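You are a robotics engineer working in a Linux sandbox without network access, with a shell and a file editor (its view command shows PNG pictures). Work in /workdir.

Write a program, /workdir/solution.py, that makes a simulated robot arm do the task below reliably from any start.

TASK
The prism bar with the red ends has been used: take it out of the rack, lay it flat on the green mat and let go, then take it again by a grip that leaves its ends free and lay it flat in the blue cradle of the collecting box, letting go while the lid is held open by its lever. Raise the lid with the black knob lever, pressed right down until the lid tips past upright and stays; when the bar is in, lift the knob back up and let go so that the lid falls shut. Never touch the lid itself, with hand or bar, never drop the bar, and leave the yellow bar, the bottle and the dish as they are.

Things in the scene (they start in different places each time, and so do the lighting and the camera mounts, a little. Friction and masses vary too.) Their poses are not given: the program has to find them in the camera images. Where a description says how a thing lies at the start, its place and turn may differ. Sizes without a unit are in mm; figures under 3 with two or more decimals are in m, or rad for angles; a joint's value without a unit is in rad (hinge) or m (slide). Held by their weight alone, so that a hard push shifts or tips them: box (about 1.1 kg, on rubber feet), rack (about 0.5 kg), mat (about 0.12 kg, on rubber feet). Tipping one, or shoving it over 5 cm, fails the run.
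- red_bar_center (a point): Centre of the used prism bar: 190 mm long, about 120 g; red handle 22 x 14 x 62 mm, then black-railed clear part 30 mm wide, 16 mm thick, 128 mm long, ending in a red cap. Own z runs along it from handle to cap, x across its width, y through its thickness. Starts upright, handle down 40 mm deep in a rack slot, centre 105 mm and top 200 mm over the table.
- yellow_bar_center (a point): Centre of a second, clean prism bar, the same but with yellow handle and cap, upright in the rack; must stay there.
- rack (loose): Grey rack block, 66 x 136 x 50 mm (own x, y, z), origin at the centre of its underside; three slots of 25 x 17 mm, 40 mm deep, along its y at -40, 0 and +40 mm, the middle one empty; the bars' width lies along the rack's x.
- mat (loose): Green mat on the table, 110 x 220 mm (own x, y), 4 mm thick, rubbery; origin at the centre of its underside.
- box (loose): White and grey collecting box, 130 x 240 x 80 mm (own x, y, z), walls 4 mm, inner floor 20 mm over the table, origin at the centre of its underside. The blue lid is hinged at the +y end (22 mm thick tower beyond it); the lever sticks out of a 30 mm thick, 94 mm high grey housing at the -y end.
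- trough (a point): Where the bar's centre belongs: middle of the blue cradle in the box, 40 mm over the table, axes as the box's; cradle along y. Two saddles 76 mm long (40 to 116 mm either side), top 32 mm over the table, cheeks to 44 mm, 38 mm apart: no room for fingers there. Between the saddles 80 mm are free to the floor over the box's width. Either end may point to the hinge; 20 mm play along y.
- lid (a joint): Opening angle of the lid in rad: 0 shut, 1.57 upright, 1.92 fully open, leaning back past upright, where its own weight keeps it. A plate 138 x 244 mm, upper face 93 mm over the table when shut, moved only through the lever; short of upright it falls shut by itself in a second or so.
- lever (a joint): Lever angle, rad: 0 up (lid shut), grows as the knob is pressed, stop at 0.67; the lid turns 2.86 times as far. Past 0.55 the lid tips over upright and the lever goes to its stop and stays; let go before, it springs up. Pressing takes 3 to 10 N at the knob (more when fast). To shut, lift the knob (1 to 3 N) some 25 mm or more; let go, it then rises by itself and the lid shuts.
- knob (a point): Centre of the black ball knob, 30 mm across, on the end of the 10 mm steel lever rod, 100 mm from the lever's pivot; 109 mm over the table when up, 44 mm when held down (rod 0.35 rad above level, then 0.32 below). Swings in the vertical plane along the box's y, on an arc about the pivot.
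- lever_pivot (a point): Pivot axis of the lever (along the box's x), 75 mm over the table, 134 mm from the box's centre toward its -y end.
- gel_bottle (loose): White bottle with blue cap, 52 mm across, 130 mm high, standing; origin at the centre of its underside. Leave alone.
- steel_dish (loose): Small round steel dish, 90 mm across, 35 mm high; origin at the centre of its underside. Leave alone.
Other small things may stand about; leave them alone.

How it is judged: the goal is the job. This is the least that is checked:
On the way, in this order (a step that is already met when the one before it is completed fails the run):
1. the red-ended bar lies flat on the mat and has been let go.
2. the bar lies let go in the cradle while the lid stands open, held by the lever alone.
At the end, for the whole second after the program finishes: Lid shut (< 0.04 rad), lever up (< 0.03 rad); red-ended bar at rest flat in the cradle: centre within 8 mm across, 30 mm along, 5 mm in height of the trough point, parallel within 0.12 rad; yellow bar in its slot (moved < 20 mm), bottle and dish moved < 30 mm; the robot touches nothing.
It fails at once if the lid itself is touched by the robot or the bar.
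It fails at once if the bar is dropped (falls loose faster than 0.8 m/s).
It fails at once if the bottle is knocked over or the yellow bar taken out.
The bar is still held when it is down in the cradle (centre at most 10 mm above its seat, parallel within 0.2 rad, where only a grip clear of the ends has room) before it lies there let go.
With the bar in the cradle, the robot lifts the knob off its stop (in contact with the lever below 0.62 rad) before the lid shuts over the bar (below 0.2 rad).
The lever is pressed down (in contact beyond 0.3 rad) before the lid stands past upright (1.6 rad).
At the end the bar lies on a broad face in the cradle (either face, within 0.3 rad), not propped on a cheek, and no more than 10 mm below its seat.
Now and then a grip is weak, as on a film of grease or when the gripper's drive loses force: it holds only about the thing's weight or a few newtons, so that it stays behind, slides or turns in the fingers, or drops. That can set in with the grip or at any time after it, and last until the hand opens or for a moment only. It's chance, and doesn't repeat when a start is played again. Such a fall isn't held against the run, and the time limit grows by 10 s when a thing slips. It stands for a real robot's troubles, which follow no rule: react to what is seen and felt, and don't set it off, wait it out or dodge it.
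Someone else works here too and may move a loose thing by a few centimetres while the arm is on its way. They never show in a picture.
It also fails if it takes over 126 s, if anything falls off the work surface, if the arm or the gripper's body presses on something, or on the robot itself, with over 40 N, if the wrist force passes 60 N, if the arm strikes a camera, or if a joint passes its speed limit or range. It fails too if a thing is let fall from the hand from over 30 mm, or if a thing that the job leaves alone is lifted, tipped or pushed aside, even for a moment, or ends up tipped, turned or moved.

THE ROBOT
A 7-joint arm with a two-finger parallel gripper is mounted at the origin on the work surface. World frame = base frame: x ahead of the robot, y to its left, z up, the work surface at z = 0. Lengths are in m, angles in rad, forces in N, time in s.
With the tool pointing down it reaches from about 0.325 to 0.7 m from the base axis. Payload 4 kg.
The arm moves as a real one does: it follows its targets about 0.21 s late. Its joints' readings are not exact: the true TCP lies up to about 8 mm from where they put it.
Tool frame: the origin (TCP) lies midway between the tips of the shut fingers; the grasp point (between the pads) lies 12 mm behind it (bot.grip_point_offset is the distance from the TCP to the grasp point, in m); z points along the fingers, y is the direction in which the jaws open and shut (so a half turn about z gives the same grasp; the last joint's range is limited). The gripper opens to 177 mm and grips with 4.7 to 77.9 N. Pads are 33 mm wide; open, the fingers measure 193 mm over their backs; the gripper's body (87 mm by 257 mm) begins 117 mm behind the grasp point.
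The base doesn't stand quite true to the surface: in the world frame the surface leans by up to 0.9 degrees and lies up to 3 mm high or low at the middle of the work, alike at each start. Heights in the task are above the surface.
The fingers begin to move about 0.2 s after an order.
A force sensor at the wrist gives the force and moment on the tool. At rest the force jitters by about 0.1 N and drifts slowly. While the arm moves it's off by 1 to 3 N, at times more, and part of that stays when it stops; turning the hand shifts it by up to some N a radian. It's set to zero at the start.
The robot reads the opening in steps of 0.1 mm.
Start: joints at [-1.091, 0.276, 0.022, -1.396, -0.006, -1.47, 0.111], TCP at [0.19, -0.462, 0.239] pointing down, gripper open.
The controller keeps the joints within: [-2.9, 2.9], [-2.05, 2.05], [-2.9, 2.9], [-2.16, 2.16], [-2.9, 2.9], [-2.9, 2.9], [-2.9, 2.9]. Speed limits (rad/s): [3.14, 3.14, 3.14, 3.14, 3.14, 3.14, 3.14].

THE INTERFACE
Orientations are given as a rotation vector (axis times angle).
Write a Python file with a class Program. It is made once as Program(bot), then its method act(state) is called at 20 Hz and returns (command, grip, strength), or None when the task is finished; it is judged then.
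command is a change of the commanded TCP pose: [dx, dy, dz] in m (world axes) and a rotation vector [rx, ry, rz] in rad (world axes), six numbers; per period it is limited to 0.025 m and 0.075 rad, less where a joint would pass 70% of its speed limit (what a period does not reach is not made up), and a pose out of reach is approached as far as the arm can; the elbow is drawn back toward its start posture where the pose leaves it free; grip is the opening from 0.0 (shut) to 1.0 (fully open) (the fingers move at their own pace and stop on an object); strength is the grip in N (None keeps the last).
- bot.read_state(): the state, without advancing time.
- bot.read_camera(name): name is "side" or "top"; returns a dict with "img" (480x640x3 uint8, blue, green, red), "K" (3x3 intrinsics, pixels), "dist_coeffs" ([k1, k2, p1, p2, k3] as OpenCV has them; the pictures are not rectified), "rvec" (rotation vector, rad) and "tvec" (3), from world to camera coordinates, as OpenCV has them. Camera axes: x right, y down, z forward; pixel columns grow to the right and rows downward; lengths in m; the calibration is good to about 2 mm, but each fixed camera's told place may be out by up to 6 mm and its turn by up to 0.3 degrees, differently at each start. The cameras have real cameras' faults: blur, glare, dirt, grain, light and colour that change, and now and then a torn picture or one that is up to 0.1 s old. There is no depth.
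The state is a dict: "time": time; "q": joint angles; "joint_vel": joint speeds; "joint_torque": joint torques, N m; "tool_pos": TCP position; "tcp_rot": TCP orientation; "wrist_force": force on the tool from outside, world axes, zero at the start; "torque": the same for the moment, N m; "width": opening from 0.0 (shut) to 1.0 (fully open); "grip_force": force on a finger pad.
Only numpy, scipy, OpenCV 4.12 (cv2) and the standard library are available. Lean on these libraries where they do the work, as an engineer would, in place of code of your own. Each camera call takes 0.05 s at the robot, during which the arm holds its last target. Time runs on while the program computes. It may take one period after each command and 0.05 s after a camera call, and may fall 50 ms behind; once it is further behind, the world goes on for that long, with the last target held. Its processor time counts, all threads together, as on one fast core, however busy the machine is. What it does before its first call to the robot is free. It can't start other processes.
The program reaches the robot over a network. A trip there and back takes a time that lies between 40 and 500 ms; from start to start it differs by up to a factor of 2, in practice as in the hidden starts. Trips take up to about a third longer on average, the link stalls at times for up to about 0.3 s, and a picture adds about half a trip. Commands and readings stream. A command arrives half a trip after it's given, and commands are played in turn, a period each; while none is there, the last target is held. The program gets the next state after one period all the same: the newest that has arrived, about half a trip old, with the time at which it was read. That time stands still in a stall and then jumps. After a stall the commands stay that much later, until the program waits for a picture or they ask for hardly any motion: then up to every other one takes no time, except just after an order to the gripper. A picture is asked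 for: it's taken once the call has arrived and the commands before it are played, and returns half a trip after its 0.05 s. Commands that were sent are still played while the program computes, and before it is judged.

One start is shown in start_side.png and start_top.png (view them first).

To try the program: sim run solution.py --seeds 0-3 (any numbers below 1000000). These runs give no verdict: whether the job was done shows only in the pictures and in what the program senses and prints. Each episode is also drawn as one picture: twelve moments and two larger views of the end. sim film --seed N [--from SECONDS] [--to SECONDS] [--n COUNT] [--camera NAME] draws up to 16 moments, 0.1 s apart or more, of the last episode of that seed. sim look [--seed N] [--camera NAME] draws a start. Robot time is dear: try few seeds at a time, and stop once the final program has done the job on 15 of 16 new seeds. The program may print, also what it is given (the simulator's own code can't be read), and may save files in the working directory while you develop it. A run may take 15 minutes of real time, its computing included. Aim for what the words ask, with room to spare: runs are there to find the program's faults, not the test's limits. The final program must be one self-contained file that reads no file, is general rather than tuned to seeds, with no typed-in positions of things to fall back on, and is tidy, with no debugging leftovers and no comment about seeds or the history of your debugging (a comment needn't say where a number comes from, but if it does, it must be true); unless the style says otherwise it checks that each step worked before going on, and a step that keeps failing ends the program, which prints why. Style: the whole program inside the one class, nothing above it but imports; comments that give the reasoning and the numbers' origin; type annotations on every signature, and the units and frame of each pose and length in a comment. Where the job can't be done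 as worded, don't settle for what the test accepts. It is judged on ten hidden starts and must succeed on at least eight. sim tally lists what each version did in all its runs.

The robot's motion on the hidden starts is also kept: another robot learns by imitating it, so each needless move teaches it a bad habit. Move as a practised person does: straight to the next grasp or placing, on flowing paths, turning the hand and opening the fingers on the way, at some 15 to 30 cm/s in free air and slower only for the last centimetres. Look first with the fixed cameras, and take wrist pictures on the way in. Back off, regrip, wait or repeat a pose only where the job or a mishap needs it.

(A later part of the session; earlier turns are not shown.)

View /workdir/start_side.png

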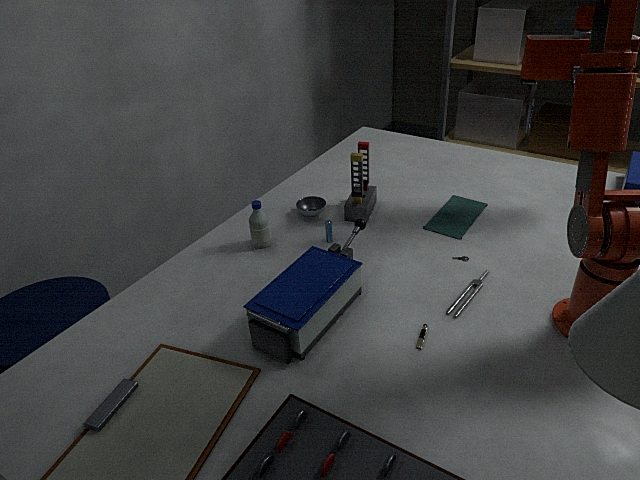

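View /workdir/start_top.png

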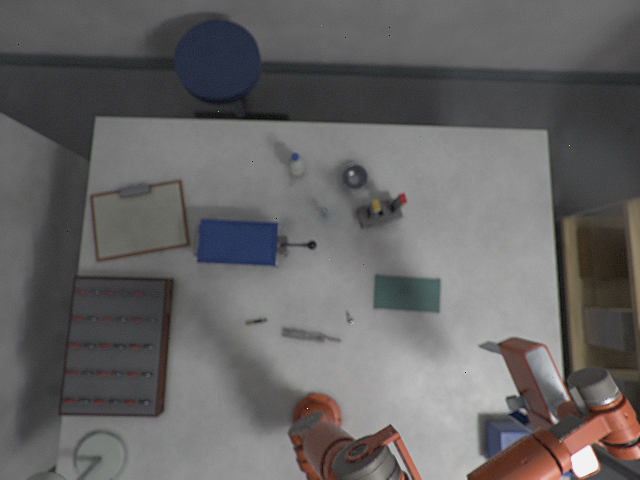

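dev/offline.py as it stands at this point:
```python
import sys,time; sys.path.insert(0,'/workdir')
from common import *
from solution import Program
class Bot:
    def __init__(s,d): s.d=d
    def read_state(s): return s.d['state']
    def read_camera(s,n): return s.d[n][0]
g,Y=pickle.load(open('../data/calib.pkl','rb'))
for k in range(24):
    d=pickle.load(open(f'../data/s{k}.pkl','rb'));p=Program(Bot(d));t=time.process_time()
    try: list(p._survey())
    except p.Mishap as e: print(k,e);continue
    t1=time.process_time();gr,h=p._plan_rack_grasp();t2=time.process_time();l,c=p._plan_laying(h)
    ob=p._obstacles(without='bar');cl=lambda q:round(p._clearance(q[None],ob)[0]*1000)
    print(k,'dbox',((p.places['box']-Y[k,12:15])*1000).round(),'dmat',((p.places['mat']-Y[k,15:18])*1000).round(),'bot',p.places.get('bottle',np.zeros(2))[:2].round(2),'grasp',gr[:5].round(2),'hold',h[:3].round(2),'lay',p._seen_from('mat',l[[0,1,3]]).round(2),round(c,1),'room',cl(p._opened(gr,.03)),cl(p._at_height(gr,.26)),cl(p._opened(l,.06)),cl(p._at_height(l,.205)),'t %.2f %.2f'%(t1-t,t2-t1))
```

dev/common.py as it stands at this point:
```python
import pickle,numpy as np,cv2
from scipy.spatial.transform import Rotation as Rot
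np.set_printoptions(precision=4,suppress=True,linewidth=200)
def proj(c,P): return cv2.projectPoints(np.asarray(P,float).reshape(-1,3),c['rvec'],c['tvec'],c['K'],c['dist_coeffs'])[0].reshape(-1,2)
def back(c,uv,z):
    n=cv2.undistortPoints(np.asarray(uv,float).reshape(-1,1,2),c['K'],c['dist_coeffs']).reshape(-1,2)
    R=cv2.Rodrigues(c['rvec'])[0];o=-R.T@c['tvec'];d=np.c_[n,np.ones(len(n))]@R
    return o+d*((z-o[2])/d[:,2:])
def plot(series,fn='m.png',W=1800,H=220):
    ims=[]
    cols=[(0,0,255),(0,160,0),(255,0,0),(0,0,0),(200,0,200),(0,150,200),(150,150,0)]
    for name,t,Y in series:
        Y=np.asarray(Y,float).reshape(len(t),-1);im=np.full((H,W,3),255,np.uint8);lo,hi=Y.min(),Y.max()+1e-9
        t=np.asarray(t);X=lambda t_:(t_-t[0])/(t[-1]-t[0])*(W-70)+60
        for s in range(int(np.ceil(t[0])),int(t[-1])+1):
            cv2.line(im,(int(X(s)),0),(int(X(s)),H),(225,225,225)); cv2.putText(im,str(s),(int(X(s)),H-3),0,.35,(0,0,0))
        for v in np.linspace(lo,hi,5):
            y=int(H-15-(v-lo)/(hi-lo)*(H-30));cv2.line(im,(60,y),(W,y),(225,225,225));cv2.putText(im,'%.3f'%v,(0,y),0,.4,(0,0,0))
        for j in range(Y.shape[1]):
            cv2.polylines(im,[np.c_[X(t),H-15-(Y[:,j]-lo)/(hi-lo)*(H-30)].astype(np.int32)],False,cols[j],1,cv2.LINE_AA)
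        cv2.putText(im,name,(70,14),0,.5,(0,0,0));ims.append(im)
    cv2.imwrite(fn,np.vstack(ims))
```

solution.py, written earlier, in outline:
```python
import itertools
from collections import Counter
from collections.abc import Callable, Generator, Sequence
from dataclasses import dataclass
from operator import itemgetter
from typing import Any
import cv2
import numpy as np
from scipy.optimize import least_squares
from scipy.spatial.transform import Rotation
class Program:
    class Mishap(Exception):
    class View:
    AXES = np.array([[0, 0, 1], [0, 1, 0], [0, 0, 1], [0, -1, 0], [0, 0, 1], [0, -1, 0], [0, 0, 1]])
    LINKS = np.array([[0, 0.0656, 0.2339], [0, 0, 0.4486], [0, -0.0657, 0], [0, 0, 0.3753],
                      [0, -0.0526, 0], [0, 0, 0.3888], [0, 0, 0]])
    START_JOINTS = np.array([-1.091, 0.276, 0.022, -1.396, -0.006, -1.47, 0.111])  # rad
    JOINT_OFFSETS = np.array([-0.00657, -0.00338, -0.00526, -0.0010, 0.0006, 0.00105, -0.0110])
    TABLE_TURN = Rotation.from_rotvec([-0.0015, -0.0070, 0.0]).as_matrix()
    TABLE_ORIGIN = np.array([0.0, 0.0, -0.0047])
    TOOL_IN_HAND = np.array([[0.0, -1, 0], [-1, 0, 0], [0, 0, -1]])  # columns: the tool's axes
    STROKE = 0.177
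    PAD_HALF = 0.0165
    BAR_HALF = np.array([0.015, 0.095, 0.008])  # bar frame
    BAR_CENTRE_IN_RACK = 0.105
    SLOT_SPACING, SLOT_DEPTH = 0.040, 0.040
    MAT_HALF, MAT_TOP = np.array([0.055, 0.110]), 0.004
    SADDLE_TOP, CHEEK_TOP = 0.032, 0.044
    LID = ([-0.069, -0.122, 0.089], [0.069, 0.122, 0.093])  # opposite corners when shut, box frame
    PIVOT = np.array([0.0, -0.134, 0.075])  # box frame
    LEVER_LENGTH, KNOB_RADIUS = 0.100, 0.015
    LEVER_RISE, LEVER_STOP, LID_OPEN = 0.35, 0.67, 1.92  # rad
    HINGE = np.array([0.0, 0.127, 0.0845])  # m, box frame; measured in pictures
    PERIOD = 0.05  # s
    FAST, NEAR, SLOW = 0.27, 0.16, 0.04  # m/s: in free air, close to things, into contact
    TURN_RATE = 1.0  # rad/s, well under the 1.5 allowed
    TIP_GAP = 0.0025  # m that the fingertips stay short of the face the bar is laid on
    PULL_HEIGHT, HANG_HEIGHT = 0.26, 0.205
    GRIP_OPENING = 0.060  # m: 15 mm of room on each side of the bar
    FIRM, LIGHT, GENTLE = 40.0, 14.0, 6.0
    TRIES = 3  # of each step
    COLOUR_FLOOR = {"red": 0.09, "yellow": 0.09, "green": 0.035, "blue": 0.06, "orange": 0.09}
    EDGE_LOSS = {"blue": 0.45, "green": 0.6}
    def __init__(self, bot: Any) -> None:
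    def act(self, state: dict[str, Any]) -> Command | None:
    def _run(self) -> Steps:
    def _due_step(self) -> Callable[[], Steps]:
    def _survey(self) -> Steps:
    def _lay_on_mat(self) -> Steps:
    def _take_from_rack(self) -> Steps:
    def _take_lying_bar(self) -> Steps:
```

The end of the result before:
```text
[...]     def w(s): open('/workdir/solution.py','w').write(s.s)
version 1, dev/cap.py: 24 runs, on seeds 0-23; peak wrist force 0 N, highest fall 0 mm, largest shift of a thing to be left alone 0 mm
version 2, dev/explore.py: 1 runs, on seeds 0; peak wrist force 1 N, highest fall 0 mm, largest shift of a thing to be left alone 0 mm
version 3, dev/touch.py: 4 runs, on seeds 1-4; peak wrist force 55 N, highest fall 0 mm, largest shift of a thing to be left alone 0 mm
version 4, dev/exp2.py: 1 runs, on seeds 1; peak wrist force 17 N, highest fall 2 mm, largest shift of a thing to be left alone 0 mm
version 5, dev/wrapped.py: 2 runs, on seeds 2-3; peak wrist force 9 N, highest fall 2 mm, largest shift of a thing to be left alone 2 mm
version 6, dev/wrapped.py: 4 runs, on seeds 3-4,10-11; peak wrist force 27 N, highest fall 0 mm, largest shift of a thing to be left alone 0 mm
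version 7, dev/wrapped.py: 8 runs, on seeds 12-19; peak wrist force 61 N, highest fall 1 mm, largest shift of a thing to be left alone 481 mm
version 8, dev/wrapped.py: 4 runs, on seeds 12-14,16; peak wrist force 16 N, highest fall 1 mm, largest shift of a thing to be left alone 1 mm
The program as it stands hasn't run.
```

```bash
cd /workdir && sed -n 256,284p solution.py; echo ......; sed -n 733,888p solution.py; echo ......; sed -n '1100,$p' solution.py
```

```bash
cd /workdir/dev && export OPENBLAS_NUM_THREADS=1; python3 offline.py | cut -c1-220
```

```text
        # The cheeks leave 4 mm on each side. If the bar lands on one, try beside it.
        above = self._over_cradle(0.0, 0.0, 0.105)
        for across in (0.0, -0.0035, 0.0035):
            entry = self._over_cradle(across, 0.0, self.CHEEK_TOP + 0.011)  # the arm needs 1 cm to come true
            seat = self._over_cradle(across, 0.0, self.SADDLE_TOP + 0.001)
            yield from self._move([above, entry, seat], [self.NEAR, self.NEAR, 0.03], [0.02, 0.008], 45.0)
            yield from self._settle()
            if self._load()[2] < 10:  # N: levelling the bar takes about 5, a cheek gives 20 or more
                yield from self._put_down(self.SADDLE_TOP, 0.048)
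                self.stowed = True
                return
            print("The bar has landed on a cheek of the cradle.")
            above = self._at_height(self.pose, self.pose[2] + 0.035)
        raise self.Mishap("the bar does not go down into the cradle")

    def _shut_lid(self) -> Steps:
        """Lift the knob past the lid's tipping point and let go."""
        yield from self._travel(self._backed_off(self._plan_lift()[0], 0.08))
        views = yield from self._look("top")
        self._track(views, "box", "the lid does not stand open")
        if not (self._track(views, "bar", None) and self._bar_in_cradle()):
            raise self.Mishap("the bar does not lie in the cradle")
        arc = self._plan_lift()
        yield from self._approach(arc[0])
        yield from self._grip(self.GENTLE)
        # Slowly: the lid is damped, and some 4 N at the knob would lift this end of the box.
        yield from self._follow(self._opened(arc, 0.0), 0.016, guard=15.0)
        yield from self._release(arc[0, 5])
        # Rise clear of the knob, which comes up between the fingers, while the lid falls.
......
        speeds, blends = [self.NEAR if distance < 0.1 else self.FAST, self.SLOW], [0.006]
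        miss = self.pose - goal - distance * back
        if np.linalg.norm(miss[:5] * [1, 1, 1, 0.15, 0.15]) > 0.008:  # the thing has been moved
            stations, speeds, blends = [goal + distance * back, *stations], [self.NEAR, *speeds], [0.008, *blends]
        yield from self._move(stations, speeds, blends, guard)

    def _travel(self, goal: np.ndarray) -> Steps:
        """Go to goal in one flowing move, by the shortest route that keeps clear of everything."""
        # First straight up: out of the box or off the table, and out of the rack so far that
        # the bar is either free or, if a weak grip left it behind, no longer in the fingers.
        leaving_rack = self.in_rack and self.hold is not None
        self.in_rack = self.in_rack and not leaving_rack
        in_box = np.all(np.abs(self._seen_from("box", self.pose[[0, 1, 3]])[:2]) < [0.07, 0.125])
        free = self.PULL_HEIGHT - 0.01 if leaving_rack else 0.1 if in_box else min(self.pose[2] + 0.02, 0.085)
        routes = self._routes(goal, free, self.NEAR if leaving_rack else self.FAST)
        obstacles = self._obstacles()
        best, least = None, np.inf
        for length, route in sorted(routes, key=itemgetter(0)):
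            if length >= least:
                break
            checked = route[np.argmax(route[:, 2] >= min(free, route[:, 2].max())):][::2]
            room = self._clearance(checked, obstacles, hold=self.hold)
            # Keep 35 mm from things, as they may be moved, and the fingertips 0.1 m up, over the
            # small ones that stand about; less only near ends that have less themselves.
            ends = np.linalg.norm(checked[:, None, :2] - checked[[0, -1], :2], axis=2)
            wanted = np.minimum((room[[0, -1]] + 0.15 * ends).min(axis=1), 0.035)
            height = np.minimum((np.array([self.pose[2], goal[2]]) + 0.6 * ends).min(axis=1), 0.1)
            lack = max(np.max(wanted - room) - 0.004, np.max(height - checked[:, 2]) - 0.004, 0)
            if length + 40 * lack < least and np.all(room > np.minimum(wanted - 0.008, 0.008)):
                best, least = route, length + 40 * lack
        if best is None:
            raise self.Mishap("there is no clear way for the hand")
        # Where legs overlap their speeds add up: take longer there, to stay below 0.3 m/s.
        speeds = np.linalg.norm(np.diff(best[:, :3], axis=0), axis=1) / self.PERIOD
        ticks = np.r_[0, np.cumsum((1 + (speeds / 0.3) ** 12) ** (1 / 12))]
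        yield from self._play(self._resampled(best, ticks, np.arange(ticks[-1] + 1)), 20.0)

    def _routes(self, goal: np.ndarray, free: float, rising: float) -> list[tuple[float, np.ndarray]]:
        """Arched and bowed paths to goal, with their lengths (m).

        Each first goes straight up to the height free (m), at the speed rising (m/s).
        """
        routes = []
        chord = goal[:2] - self.pose[:2]
        span = max(np.linalg.norm(chord), 1e-3)
        for top, corner in itertools.product(np.arange(min(self.pose[2], goal[2]), 0.33, 0.03), (0.3, 0.06)):
            stations, speeds, blends = [goal], [self.FAST], []
            if top > goal[2]:
                stations.insert(0, self._at_height(goal, top))
                speeds.insert(0, self.FAST)
                blends.insert(0, min(top - goal[2] + 0.02, corner))
            up = max(top, free + 0.01 if free > self.pose[2] else 0)
            if up > self.pose[2]:
                stations.insert(0, self._at_height(self.pose, up))
                speeds.insert(0, rising)
                # The next leg sets off gently, so it may begin 15 mm early.
                blends.insert(0, min(up - max(free, self.pose[2]) + 0.015, corner))
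            path = self._path(stations, speeds, blends)
            bulge = np.sin(np.pi * (path[:, :2] - self.pose[:2]) @ chord / span ** 2) ** 2
            for bow in (0, -0.1, 0.1, -0.2, 0.2) if span > 0.15 else (0,):  # as shares of the span
                route = path + np.outer(bow * bulge, [-chord[1], chord[0], 0, 0, 0, 0])
                routes.append((np.linalg.norm(np.diff(route[:, :3], axis=0), axis=1).sum(), route))
        return routes

    def _wait(self, duration: float) -> Steps:
        yield from self._play(np.tile(self.pose, (round(duration / self.PERIOD), 1)), np.inf)

    def _settle(self) -> Steps:
        """Wait until the readings have caught up with the commands, or 1 s if the hand is stopped."""
        for _ in range(20):
            if np.linalg.norm(self._measured_pose()[:3] - self.pose[:3]) < 0.0015:
                return
            yield from self._wait(self.PERIOD)

    def _grip(self, strength: float) -> Steps:
        """Shut the jaws on the bar or the knob, both 30 mm across, with strength (N)."""
        self.strength = strength
        # The arm sinks on by 0.5 mm after stopping, which would press on what is gripped.
        self.pose = self._opened(self._at_height(self.pose, self.pose[2] + 0.0006), 0.0)
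        before = np.inf
        for _ in range(50):
            yield self._command()
            width = self.state["width"] * self.STROKE
            if width < 0.022:
                break
            if width < 0.034 and abs(width - before) < 0.0005 and self.state["grip_force"] > 0:
                self.held_width = width
                return
            before = width
        raise self.Mishap(f"the jaws shut to {1000 * width:.0f} mm instead of 30")

    def _release(self, opening: float) -> Steps:
        """Open the jaws to opening (m) and wait until they are seen to part."""
        self.pose = self._opened(self.pose, opening)
        for _ in range(50):
            yield self._command()
            if self.state["width"] * self.STROKE > 0.033:
                return
        raise self.Mishap("the jaws do not open")

    def _put_down(self, rest: float, opening: float) -> Steps:
        """Let go of the bar where it lies, on a face at height rest (m)."""
        centre = self._held(np.zeros(3), self.hold * [1, 1, 1, 0, 1], self.pose)
        self.places["bar"] = np.r_[centre[:2], self.pose[3] + self.hold[4] + np.pi * (self.hold[1] < 0)]
        self.bar_rest, self.hold = rest, None
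        yield from self._release(opening)

    # ------------------------------------------------------------------ seeing

    def _look(self, *names: str) -> Steps:
        """Pictures of the hand at rest; each corrects its camera. Returns the views."""
        yield from self._wait(0.25)  # the arm's lag
        views = [self._picture(name) for name in names]
        for view in views:
            self._correct_camera(view)
        if not self.in_rack:
            self._track(views, "rack", None)  # the yellow bar is what routes must clear most
        self.unloaded = np.array(self.state["wrist_force"])
        # At rest the reading is the controller's target, whatever commands were cut short.
        astray = np.linalg.norm(self.state["tool_pos"] - self.target_pos) > 0.003
        if np.abs(self.state["joint_vel"]).max() < (0.1 if astray else 0.008):
            self.target_pos = np.array(self.state["tool_pos"])
            self.target_rot = Rotation.from_rotvec(self.state["tcp_rot"])
        return views

    def _picture(self, name: str) -> View:
        shot = self.bot.read_camera(name)
        self.state = self.bot.read_state()
        turn = cv2.Rodrigues(np.asarray(shot["rvec"], float))[0]
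        centre = (-turn.T @ np.ravel(shot["tvec"]) - self.TABLE_ORIGIN) @ self.TABLE_TURN
        image = cv2.GaussianBlur(shot["img"].astype(np.float32), (0, 0), 0.7)
        view = self.View(name, np.asarray(shot["K"], float), np.asarray(shot["dist_coeffs"], float),
                         turn @ self.TABLE_TURN, centre, {}, np.ones(image.shape[:2], np.uint8))
        # Blank out the robot: the hand by its parts, the arm as capsules along its links.
        ends, hand = self._true_arm()
        for middle, half in zip(*self._hand_boxes(self.state["width"] * self.STROKE)):
            corners = ends[-1] + self._cuboid(middle - half - 0.003, middle + half + 0.003) @ hand.T
            cv2.fillConvexPoly(view.free, self._polygon(view, corners), 0)
        ball = self._grid(*[[-1, 0, 1]] * 3).T[np.arange(27) != 13]
        ball /= np.linalg.norm(ball, axis=1, keepdims=True)
        motor = ends[4] + 0.3 * (ends[4] - ends[5])  # sticks out beside the wrist
        for start, end, radius in ((ends[0], ends[1], 0.09), (ends[1], ends[2], 0.075), (ends[2], ends[3], 0.09),
                                   (ends[3], ends[4], 0.048), (motor, ends[5], 0.046)):
            corners = np.vstack([start + radius * ball, end + radius * ball])
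            cv2.fillConvexPoly(view.free, self._polygon(view, corners), 0)
        # The table is white: the brighter half of the work area gives the light's colour.
        area = self._grid(np.linspace(0.25, 0.75, 24), np.linspace(-0.4, 0.4, 36), [0]).T
        pixels = self._sample(image, self._project(view, area))
        white = np.median(pixels[pixels[:, 1] >= np.median(pixels[:, 1])], axis=0)
        blue, green, red = cv2.split(image / np.maximum(white, 1))
        view.colours = {"red": red - green - np.maximum(green - blue, 0), "orange": red - green,
                        "yellow": green - blue, "blue": blue - green,
                        "green": cv2.GaussianBlur(green - red - np.maximum(blue - green - 0.06, 0), (0, 0), 1.0)}
        return view

    def _project(self, view: View, points: np.ndarray, correction: np.ndarray | None = None) -> np.ndarray:
......
                      for (points, found, normals), swell in zip(sightings, unknowns[6:])]
            weight = reach / 6  # neighbouring edge points err alike, so each counts for less
            return np.r_[weight * np.arctan(3 * np.concatenate(misses) / reach), unknowns]

        # The housing (m, hand frame), measured in pictures: a block with corners of 14 mm radius.
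        x_sign, y_sign, z, angle = self._grid([-1, 1], [-1, 1], [0.148, 0.2451], np.linspace(0, np.pi / 2, 4))
        housing = np.c_[x_sign * (0.1143 + 0.014 * np.cos(angle)),
                        y_sign * (0.0129 + 0.014 * np.sin(angle)) - 0.0009, z]
        ends, hand = self._true_arm()
        corners = ends[-1] + housing @ hand.T
        doubt = np.repeat([0.003, 0.0025], 3)  # m, rad: about half the stated 6 mm and 0.3 degrees
        earlier, before = self.sightings[view.name], self.corrections[view.name]
        for reach in (2.5,) if earlier else (9.0, 4.0, 2.5):
            mix, found, normals = self._edges(view, "orange", corners, reach)
            sightings = [(mix @ corners, found, normals), *earlier[:5]]
            if len(mix) < 40:
                self.corrections[view.name] = before
                return
            start = np.r_[self.corrections[view.name] / doubt, np.zeros(len(sightings))]
            self.corrections[view.name] = least_squares(errors, start, xtol=1e-2, ftol=1e-3, max_nfev=15).x[:6] * doubt
        # Trust it only if the outline fits, and on sides that face both ways.
        normals = normals[np.abs(np.sum((self._project(view, mix @ corners) - found) * normals, axis=1)) < 1.2]
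        if len(normals) < 0.7 * len(mix) or np.linalg.eigvalsh(normals.T @ normals)[0] < 8:
            self.corrections[view.name] = before
            return
        self.sightings[view.name] = sightings

    def _check_hold(self, views: list[View]) -> bool:
        """Measure how the bar sits in the fingers, and say if it has slid or swung in them."""
        def model(seat: np.ndarray) -> Program.Parts:
            return [("red", self._held(end, np.r_[self.hold[:2], seat], pose)) for end in self._bar_ends()]

        pose = self._measured_pose()
        support = np.array([self._support(view, model(self.hold[2:])) for view in views])
        # A skewed bar holds the pads further apart than its 30 mm, so the gap bounds the skew.
        skew = 0.002 + max(self.state["width"] * self.STROKE - 0.0301, 0) / (2 * self.PAD_HALF)
        start, doubt = self.hold[2:], np.array([0.003, 0.02, skew])
        if support[:, 0].max() < 0.2 or np.any((support[:, 0] > 0.2) & (support[:, 1] < 0.6)):
            # Hidden, or not as it was gripped: try every slide and swing against both cameras.
            self._add_side_view(views)
            spots = self._grid([-0.006, 0.006], [-0.088, -0.072, -0.056, -0.04, 0.081, 0.09], [0]).T
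            seats = self._grid(np.arange(-0.09, 0.091, 0.0075), np.arange(-1.7, 1.71, 0.05), [start[2]]).T
            points = np.array([self._held(spots, np.r_[self.hold[:2], seat], pose) for seat in seats])
            scores = sum(self._sample(self._evidence(view, "red"), self._project(view, points).reshape(len(seats), -1, 2))
                         for view in views).mean(axis=1)
            scores -= 0.1 * np.linalg.norm((seats - start) / [0.09, 1.7, 1], axis=1)
            start, doubt = seats[scores.argmax()], np.array([0.005, 0.05, skew])
        seat = self._fit(views, model, start, doubt)
        moved = bool(np.any(np.abs(seat - self.hold[2:]) > [0.012, 0.15, 0.2]))
        if moved:
            print(f"The bar has slid {1000 * (seat[0] - self.hold[2]):.0f} mm and swung {seat[1]:.2f} rad.")
        self.hold = np.r_[self.hold[:2], seat]
        return moved

    def _lid_is_shut(self, view: View) -> bool:
        """Whether the lid's edges lie where they do when shut. From the side, 0.04 rad is 4 px."""
        def model(change: np.ndarray) -> Program.Parts:
            """The lid with the box's place changed by change[:3], opened by change[3] (rad)."""
            lid = self._swing(self._cuboid(*self.LID), change[3])
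            return [("blue", self._put(lid, self.places["box"] + change[:3]))]

        change = self._fit([view], model, np.zeros(4), np.array([0.003, 0.003, 0.01, 0.03]))
        return abs(change[3]) < 0.03 and self._fitting(view, model(change)) > 0.4
```

```text
0 dbox [ 2.  1. -2.] dmat [ 0.  0. -4.] bot [0.74 0.09] grasp [ 0.64 -0.23  0.11  0.02  1.07] hold [-0.5  -1.    0.01] lay [ 0. -0.  0.] 0.0 room 24 97 99 110 t 0.19 0.05
1 dbox [-4.  6.  0.] dmat [-3.  8.  1.] bot [0. 0.] grasp [ 0.63 -0.19  0.1  -0.25 -1.07] hold [ 0.5  1.  -0. ] lay [-0.   -0.01  0.  ] 0.0 room 33 46 66 150 t 0.19 0.05
2 dbox [ 2.  2. -3.] dmat [ 2.  0. -2.] bot [0.78 0.09] grasp [ 0.67 -0.22  0.1  -0.19  1.07] hold [-0.5 -1.   0. ] lay [-0.    0.01  0.  ] 0.1 room 33 58 25 109 t 0.19 0.05
3 dbox [-1. -2. -2.] dmat [ 0. -3. -0.] bot [0.77 0.06] grasp [ 0.63 -0.27  0.1   0.02  1.07] hold [-0.5 -1.   0. ] lay [ 0.    0.01 -0.2 ] 0.2 room 33 97 25 108 t 0.18 0.05
4 dbox [-2.  1. -3.] dmat [-5.  4. -5.] bot [0. 0.] grasp [ 0.56 -0.2   0.1  -0.03 -1.01] hold [ 0.56  1.   -0.  ] lay [-0.01 -0.01  0.2 ] 1.2 room 32 28 17 101 t 0.18 0.05
5 dbox [-2.  1. -1.] dmat [-3.  2. -2.] bot [0.76 0.08] grasp [ 0.53 -0.26  0.1  -0.04  1.07] hold [-0.5 -1.   0. ] lay [ 0.    0.01 -0.1 ] 0.1 room 33 97 31 92 t 0.18 0.05
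6 dbox [-1. -2.  1.] dmat [ 0. -2.  1.] bot [0.78 0.05] grasp [ 0.61 -0.2   0.1   0.35  1.07] hold [-0.5 -1.   0. ] lay [-0.    0.01  0.  ] 0.0 room 33 97 92 143 t 0.18 0.05
7 dbox [-4. -2. -0.] dmat [-3. -1. -1.] bot [0.77 0.09] grasp [ 0.49 -0.19  0.1  -0.08 -1.07] hold [ 0.5  1.  -0. ] lay [ 0.   -0.01  0.  ] 0.0 room 33 51 32 122 t 0.18 0.05
8 dbox [ 0.  3. -1.] dmat [0. 2. 2.] bot [0.76 0.06] grasp [ 0.54 -0.26  0.1  -0.18  1.07] hold [-0.5 -1.   0. ] lay [-0.02  0.01  0.  ] 0.2 room 33 97 29 107 t 0.18 0.05
9 dbox [ 2. -2. -0.] dmat [ 1. -4.  0.] bot [0. 0.] grasp [ 0.57 -0.29  0.11 -0.31  1.07] hold [-0.5  -1.    0.01] lay [-0.  -0.  -0.2] 0.2 room 25 97 29 109 t 0.18 0.05
10 dbox [-2. -2.  0.] dmat [-3. -2. -1.] bot [0. 0.] grasp [ 0.55 -0.39  0.17 -0.3   0.59] hold [-0.98 -1.    0.08] lay [-0.01 -0.07 -0.2 ] 0.2 room 24 76 66 28 t 0.18 0.05
11 dbox [-7.  0. -2.] dmat [-8.  1.  0.] bot [0.79 0.07] grasp [ 0.58 -0.34  0.17 -0.14  0.65] hold [-0.92 -1.    0.08] lay [-0.02 -0.07 -0.3 ] 0.3 room 22 76 77 26 t 0.18 0.05
12 dbox [-2.  1. -1.] dmat [-2.  0.  1.] bot [0.83 0.13] grasp [ 0.5  -0.24  0.1  -0.51 -1.07] hold [ 0.5  1.  -0. ] lay [-0.   -0.01  0.  ] 0.0 room 33 97 70 161 t 0.18 0.05
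13 dbox [ 4.  3. -4.] dmat [ 4.  3. -4.] bot [0.81 0.14] grasp [ 0.61 -0.36  0.17 -0.14  0.59] hold [-0.98 -1.    0.08] lay [-0.02 -0.07 -0.3 ] 0.3 room 24 76 70 37 t 0.18 0.05
14 dbox [-2.  1. -3.] dmat [-2.  2.  0.] bot [0. 0.] grasp [ 0.56 -0.2   0.17  0.34  0.65] hold [-0.92 -1.    0.08] lay [-0.01 -0.07 -0.2 ] 0.2 room 22 76 77 32 t 0.18 0.05
15 dbox [ 0.  1. -1.] dmat [1. 1. 3.] bot [0.76 0.08] grasp [ 0.58 -0.39  0.17 -0.37  0.71] hold [-0.86 -1.    0.08] lay [-0.02 -0.07 -0.3 ] 0.3 room 19 71 61 25 t 0.18 0.05
16 dbox [-5.  1. -0.] dmat [-5. -0. -1.] bot [0.75 0.07] grasp [ 0.55 -0.21  0.17  0.54  0.71] hold [-0.86 -1.    0.08] lay [-0.02 -0.07 -0.3 ] 0.3 room 19 76 66 25 t 0.19 0.05
17 dbox [-3.  3.  2.] dmat [-3.  4. -0.] bot [0.8  0.03] grasp [ 0.64 -0.25  0.17  0.14  0.65] hold [-0.92 -1.    0.08] lay [-0.   -0.07  0.  ] 0.0 room 22 76 77 30 t 0.18 0.05
18 dbox [ 1.  0. -1.] dmat [ 1.  0. -1.] bot [0. 0.] grasp [ 0.61 -0.25  0.17  0.34  0.65] hold [-0.92 -1.    0.08] lay [-0.02 -0.07 -0.3 ] 0.3 room 22 76 67 33 t 0.19 0.05
19 dbox [-3.  3.  2.] dmat [-2.  5.  2.] bot [0.76 0.07] grasp [ 0.62 -0.22  0.17  0.05  0.65] hold [-0.92 -1.    0.08] lay [ 0.   -0.07  0.  ] 0.0 room 22 76 64 31 t 0.18 0.05
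20 dbox [-3. -0.  2.] dmat [-3. 46. -7.] bot [0.75 0.06] grasp [ 0.64 -0.2   0.1   0.51  1.07] hold [-0.5 -1.   0. ] lay [0.   0.01 0.  ] 0.0 room 33 97 115 69 t 0.18 0.05
21 dbox [ 5.  6. -1.] dmat [ 5.  4. -0.] bot [0.82 0.04] grasp [ 0.66 -0.22  0.17 -0.44 -0.71] hold [ 0.86  1.   -0.08] lay [ 0.01  0.07 -0.2 ] 0.2 room 19 52 32 88 t 0.18 0.05
22 dbox [-3.  1. -2.] dmat [-1.  1.  5.] bot [0.79 0.04] grasp [ 0.59 -0.35  0.17 -0.28  0.59] hold [-0.98 -1.    0.08] lay [-0.   -0.07  0.  ] 0.0 room 24 76 70 33 t 0.18 0.05
23 dbox [ 0. -2. -4.] dmat [-0. -1. -2.] bot [0.78 0.09] grasp [ 0.61 -0.33  0.17 -0.47  0.59] hold [-0.98 -1.    0.08] lay [-0.   -0.07  0.  ] 0.0 room 24 28 64 53 t 0.18 0.05
```

```bash
cd /workdir/dev && export OPENBLAS_NUM_THREADS=1; cat > bot.py <<'E'
import sys,time; sys.path.insert(0,'/workdir')
from common import *
from solution import Program
class Bot:
    def __init__(s,d): s.d=d
    def read_state(s): return s.d['state']
    def read_camera(s,n): return s.d[n][0]
class P(Program):
    def _support(s,v,parts):
        r=super()._support(v,parts); s.last=(r,s._fitting(v,parts),s._project(v,parts[0][1]).mean(0)); s.v=v; return r
ims=[]
for k in range(24):
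    d=pickle.load(open(f'../data/s{k}.pkl','rb'));p=P(Bot(d));list(p._survey())
    print(k,'bottle' in p.places,np.round(p.last[0],2),round(p.last[1],2),p.last[2].round())
    if k in (1,4,9,10,14,18,20,0):
        im=d['top'][0]['img'].copy()
        cv2.circle(im,tuple(p.last[2].round().astype(int).tolist()),9,(0,0,255),1)
        cv2.polylines(im,[p._polygon(p.v,p._put(p._parts('mat')[0][1],p.places['mat']))],True,(255,0,255),1)
        ims.append(im[60:400,100:560])
cv2.imwrite('m.png',np.vstack([np.hstack(ims[:4]),np.hstack(ims[4:])]))
E
python3 bot.py
```

View /workdir/dev/m.png

```text
0 True [1. 1.] 0.38 [294. 184.]
1 False [1. 1.] 0.21 [291. 182.]
2 True [1. 1.] 0.79 [302. 167.]
3 True [1. 1.] 0.38 [302. 168.]
4 False [1. 1.] 0.23 [290. 163.]
5 True [1. 1.] 0.38 [293. 175.]
6 True [1. 1.] 0.5 [304. 172.]
7 True [1. 1.] 0.57 [302. 175.]
8 True [1. 1.] 0.46 [306. 176.]
9 False [1. 1.] 0.14 [293. 168.]
10 False [1. 1.] 0.31 [323. 178.]
11 True [1. 1.] 0.46 [306. 160.]
12 True [1. 1.] 0.57 [286. 151.]
13 True [1.   0.98] 0.64 [281. 160.]
14 False [1. 1.] 0.29 [297. 158.]
15 True [1. 1.] 0.46 [295. 182.]
16 True [1. 1.] 0.57 [305. 181.]
17 True [1. 1.] 0.46 [315. 164.]
18 False [1. 1.] 0.14 [284. 170.]
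19 True [1. 1.] 0.38 [299. 182.]
20 True [1. 1.] 0.38 [302. 183.]
21 True [1. 1.] 0.38 [309. 157.]
22 True [1. 1.] 0.43 [311. 161.]
23 True [1. 1.] 0.36 [300. 172.]
```

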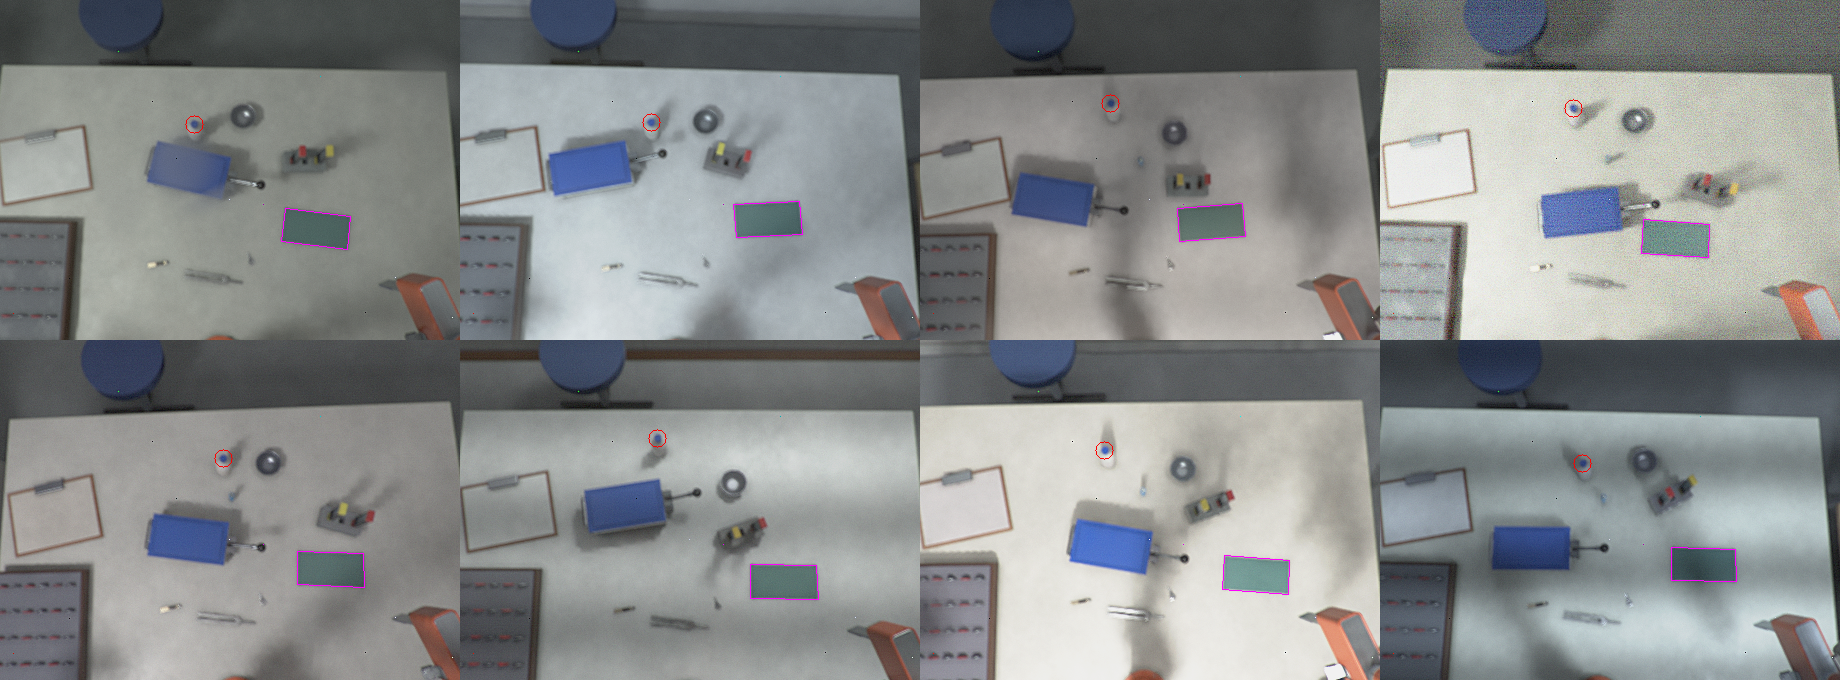

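```bash
cd /workdir/dev && export OPENBLAS_NUM_THREADS=1; cat > bot2.py <<'E'
import sys,time; sys.path.insert(0,'/workdir')
from common import *
from solution import Program
class Bot:
    def __init__(s,d): s.d=d
    def read_state(s): return s.d['state']
    def read_camera(s,n): return s.d[n][0]
class P(Program):
    def _parts(s,n):
        if n=='bottle':
            a,z=s._grid(np.arange(8)*np.pi/4,[.115,.13]); return [('blue',np.c_[R*np.cos(a),R*np.sin(a),z])]
        return super()._parts(n)
    def _support(s,v,parts):
        r=super()._support(v,parts); s.last=(r[1],s._fitting(v,parts)); return r
D=[pickle.load(open(f'../data/s{k}.pkl','rb')) for k in range(24)]
for R in (.009,.011,.012,.013,.015):
    o=[]
    for d in D:
        p=P(Bot(d));list(p._survey());o.append(p.last)
    print(R,np.min(o,0).round(2),np.mean(o,0).round(2))
E
python3 bot2.py
```

```text
0.009 [1.   0.71] [1.   0.89]
0.011 [0.95 0.88] [0.99 0.99]
0.012 [0.82 0.94] [0.97 1.  ]
0.013 [0.77 0.89] [0.91 0.99]
0.015 [0.61 0.48] [0.75 0.66]
```

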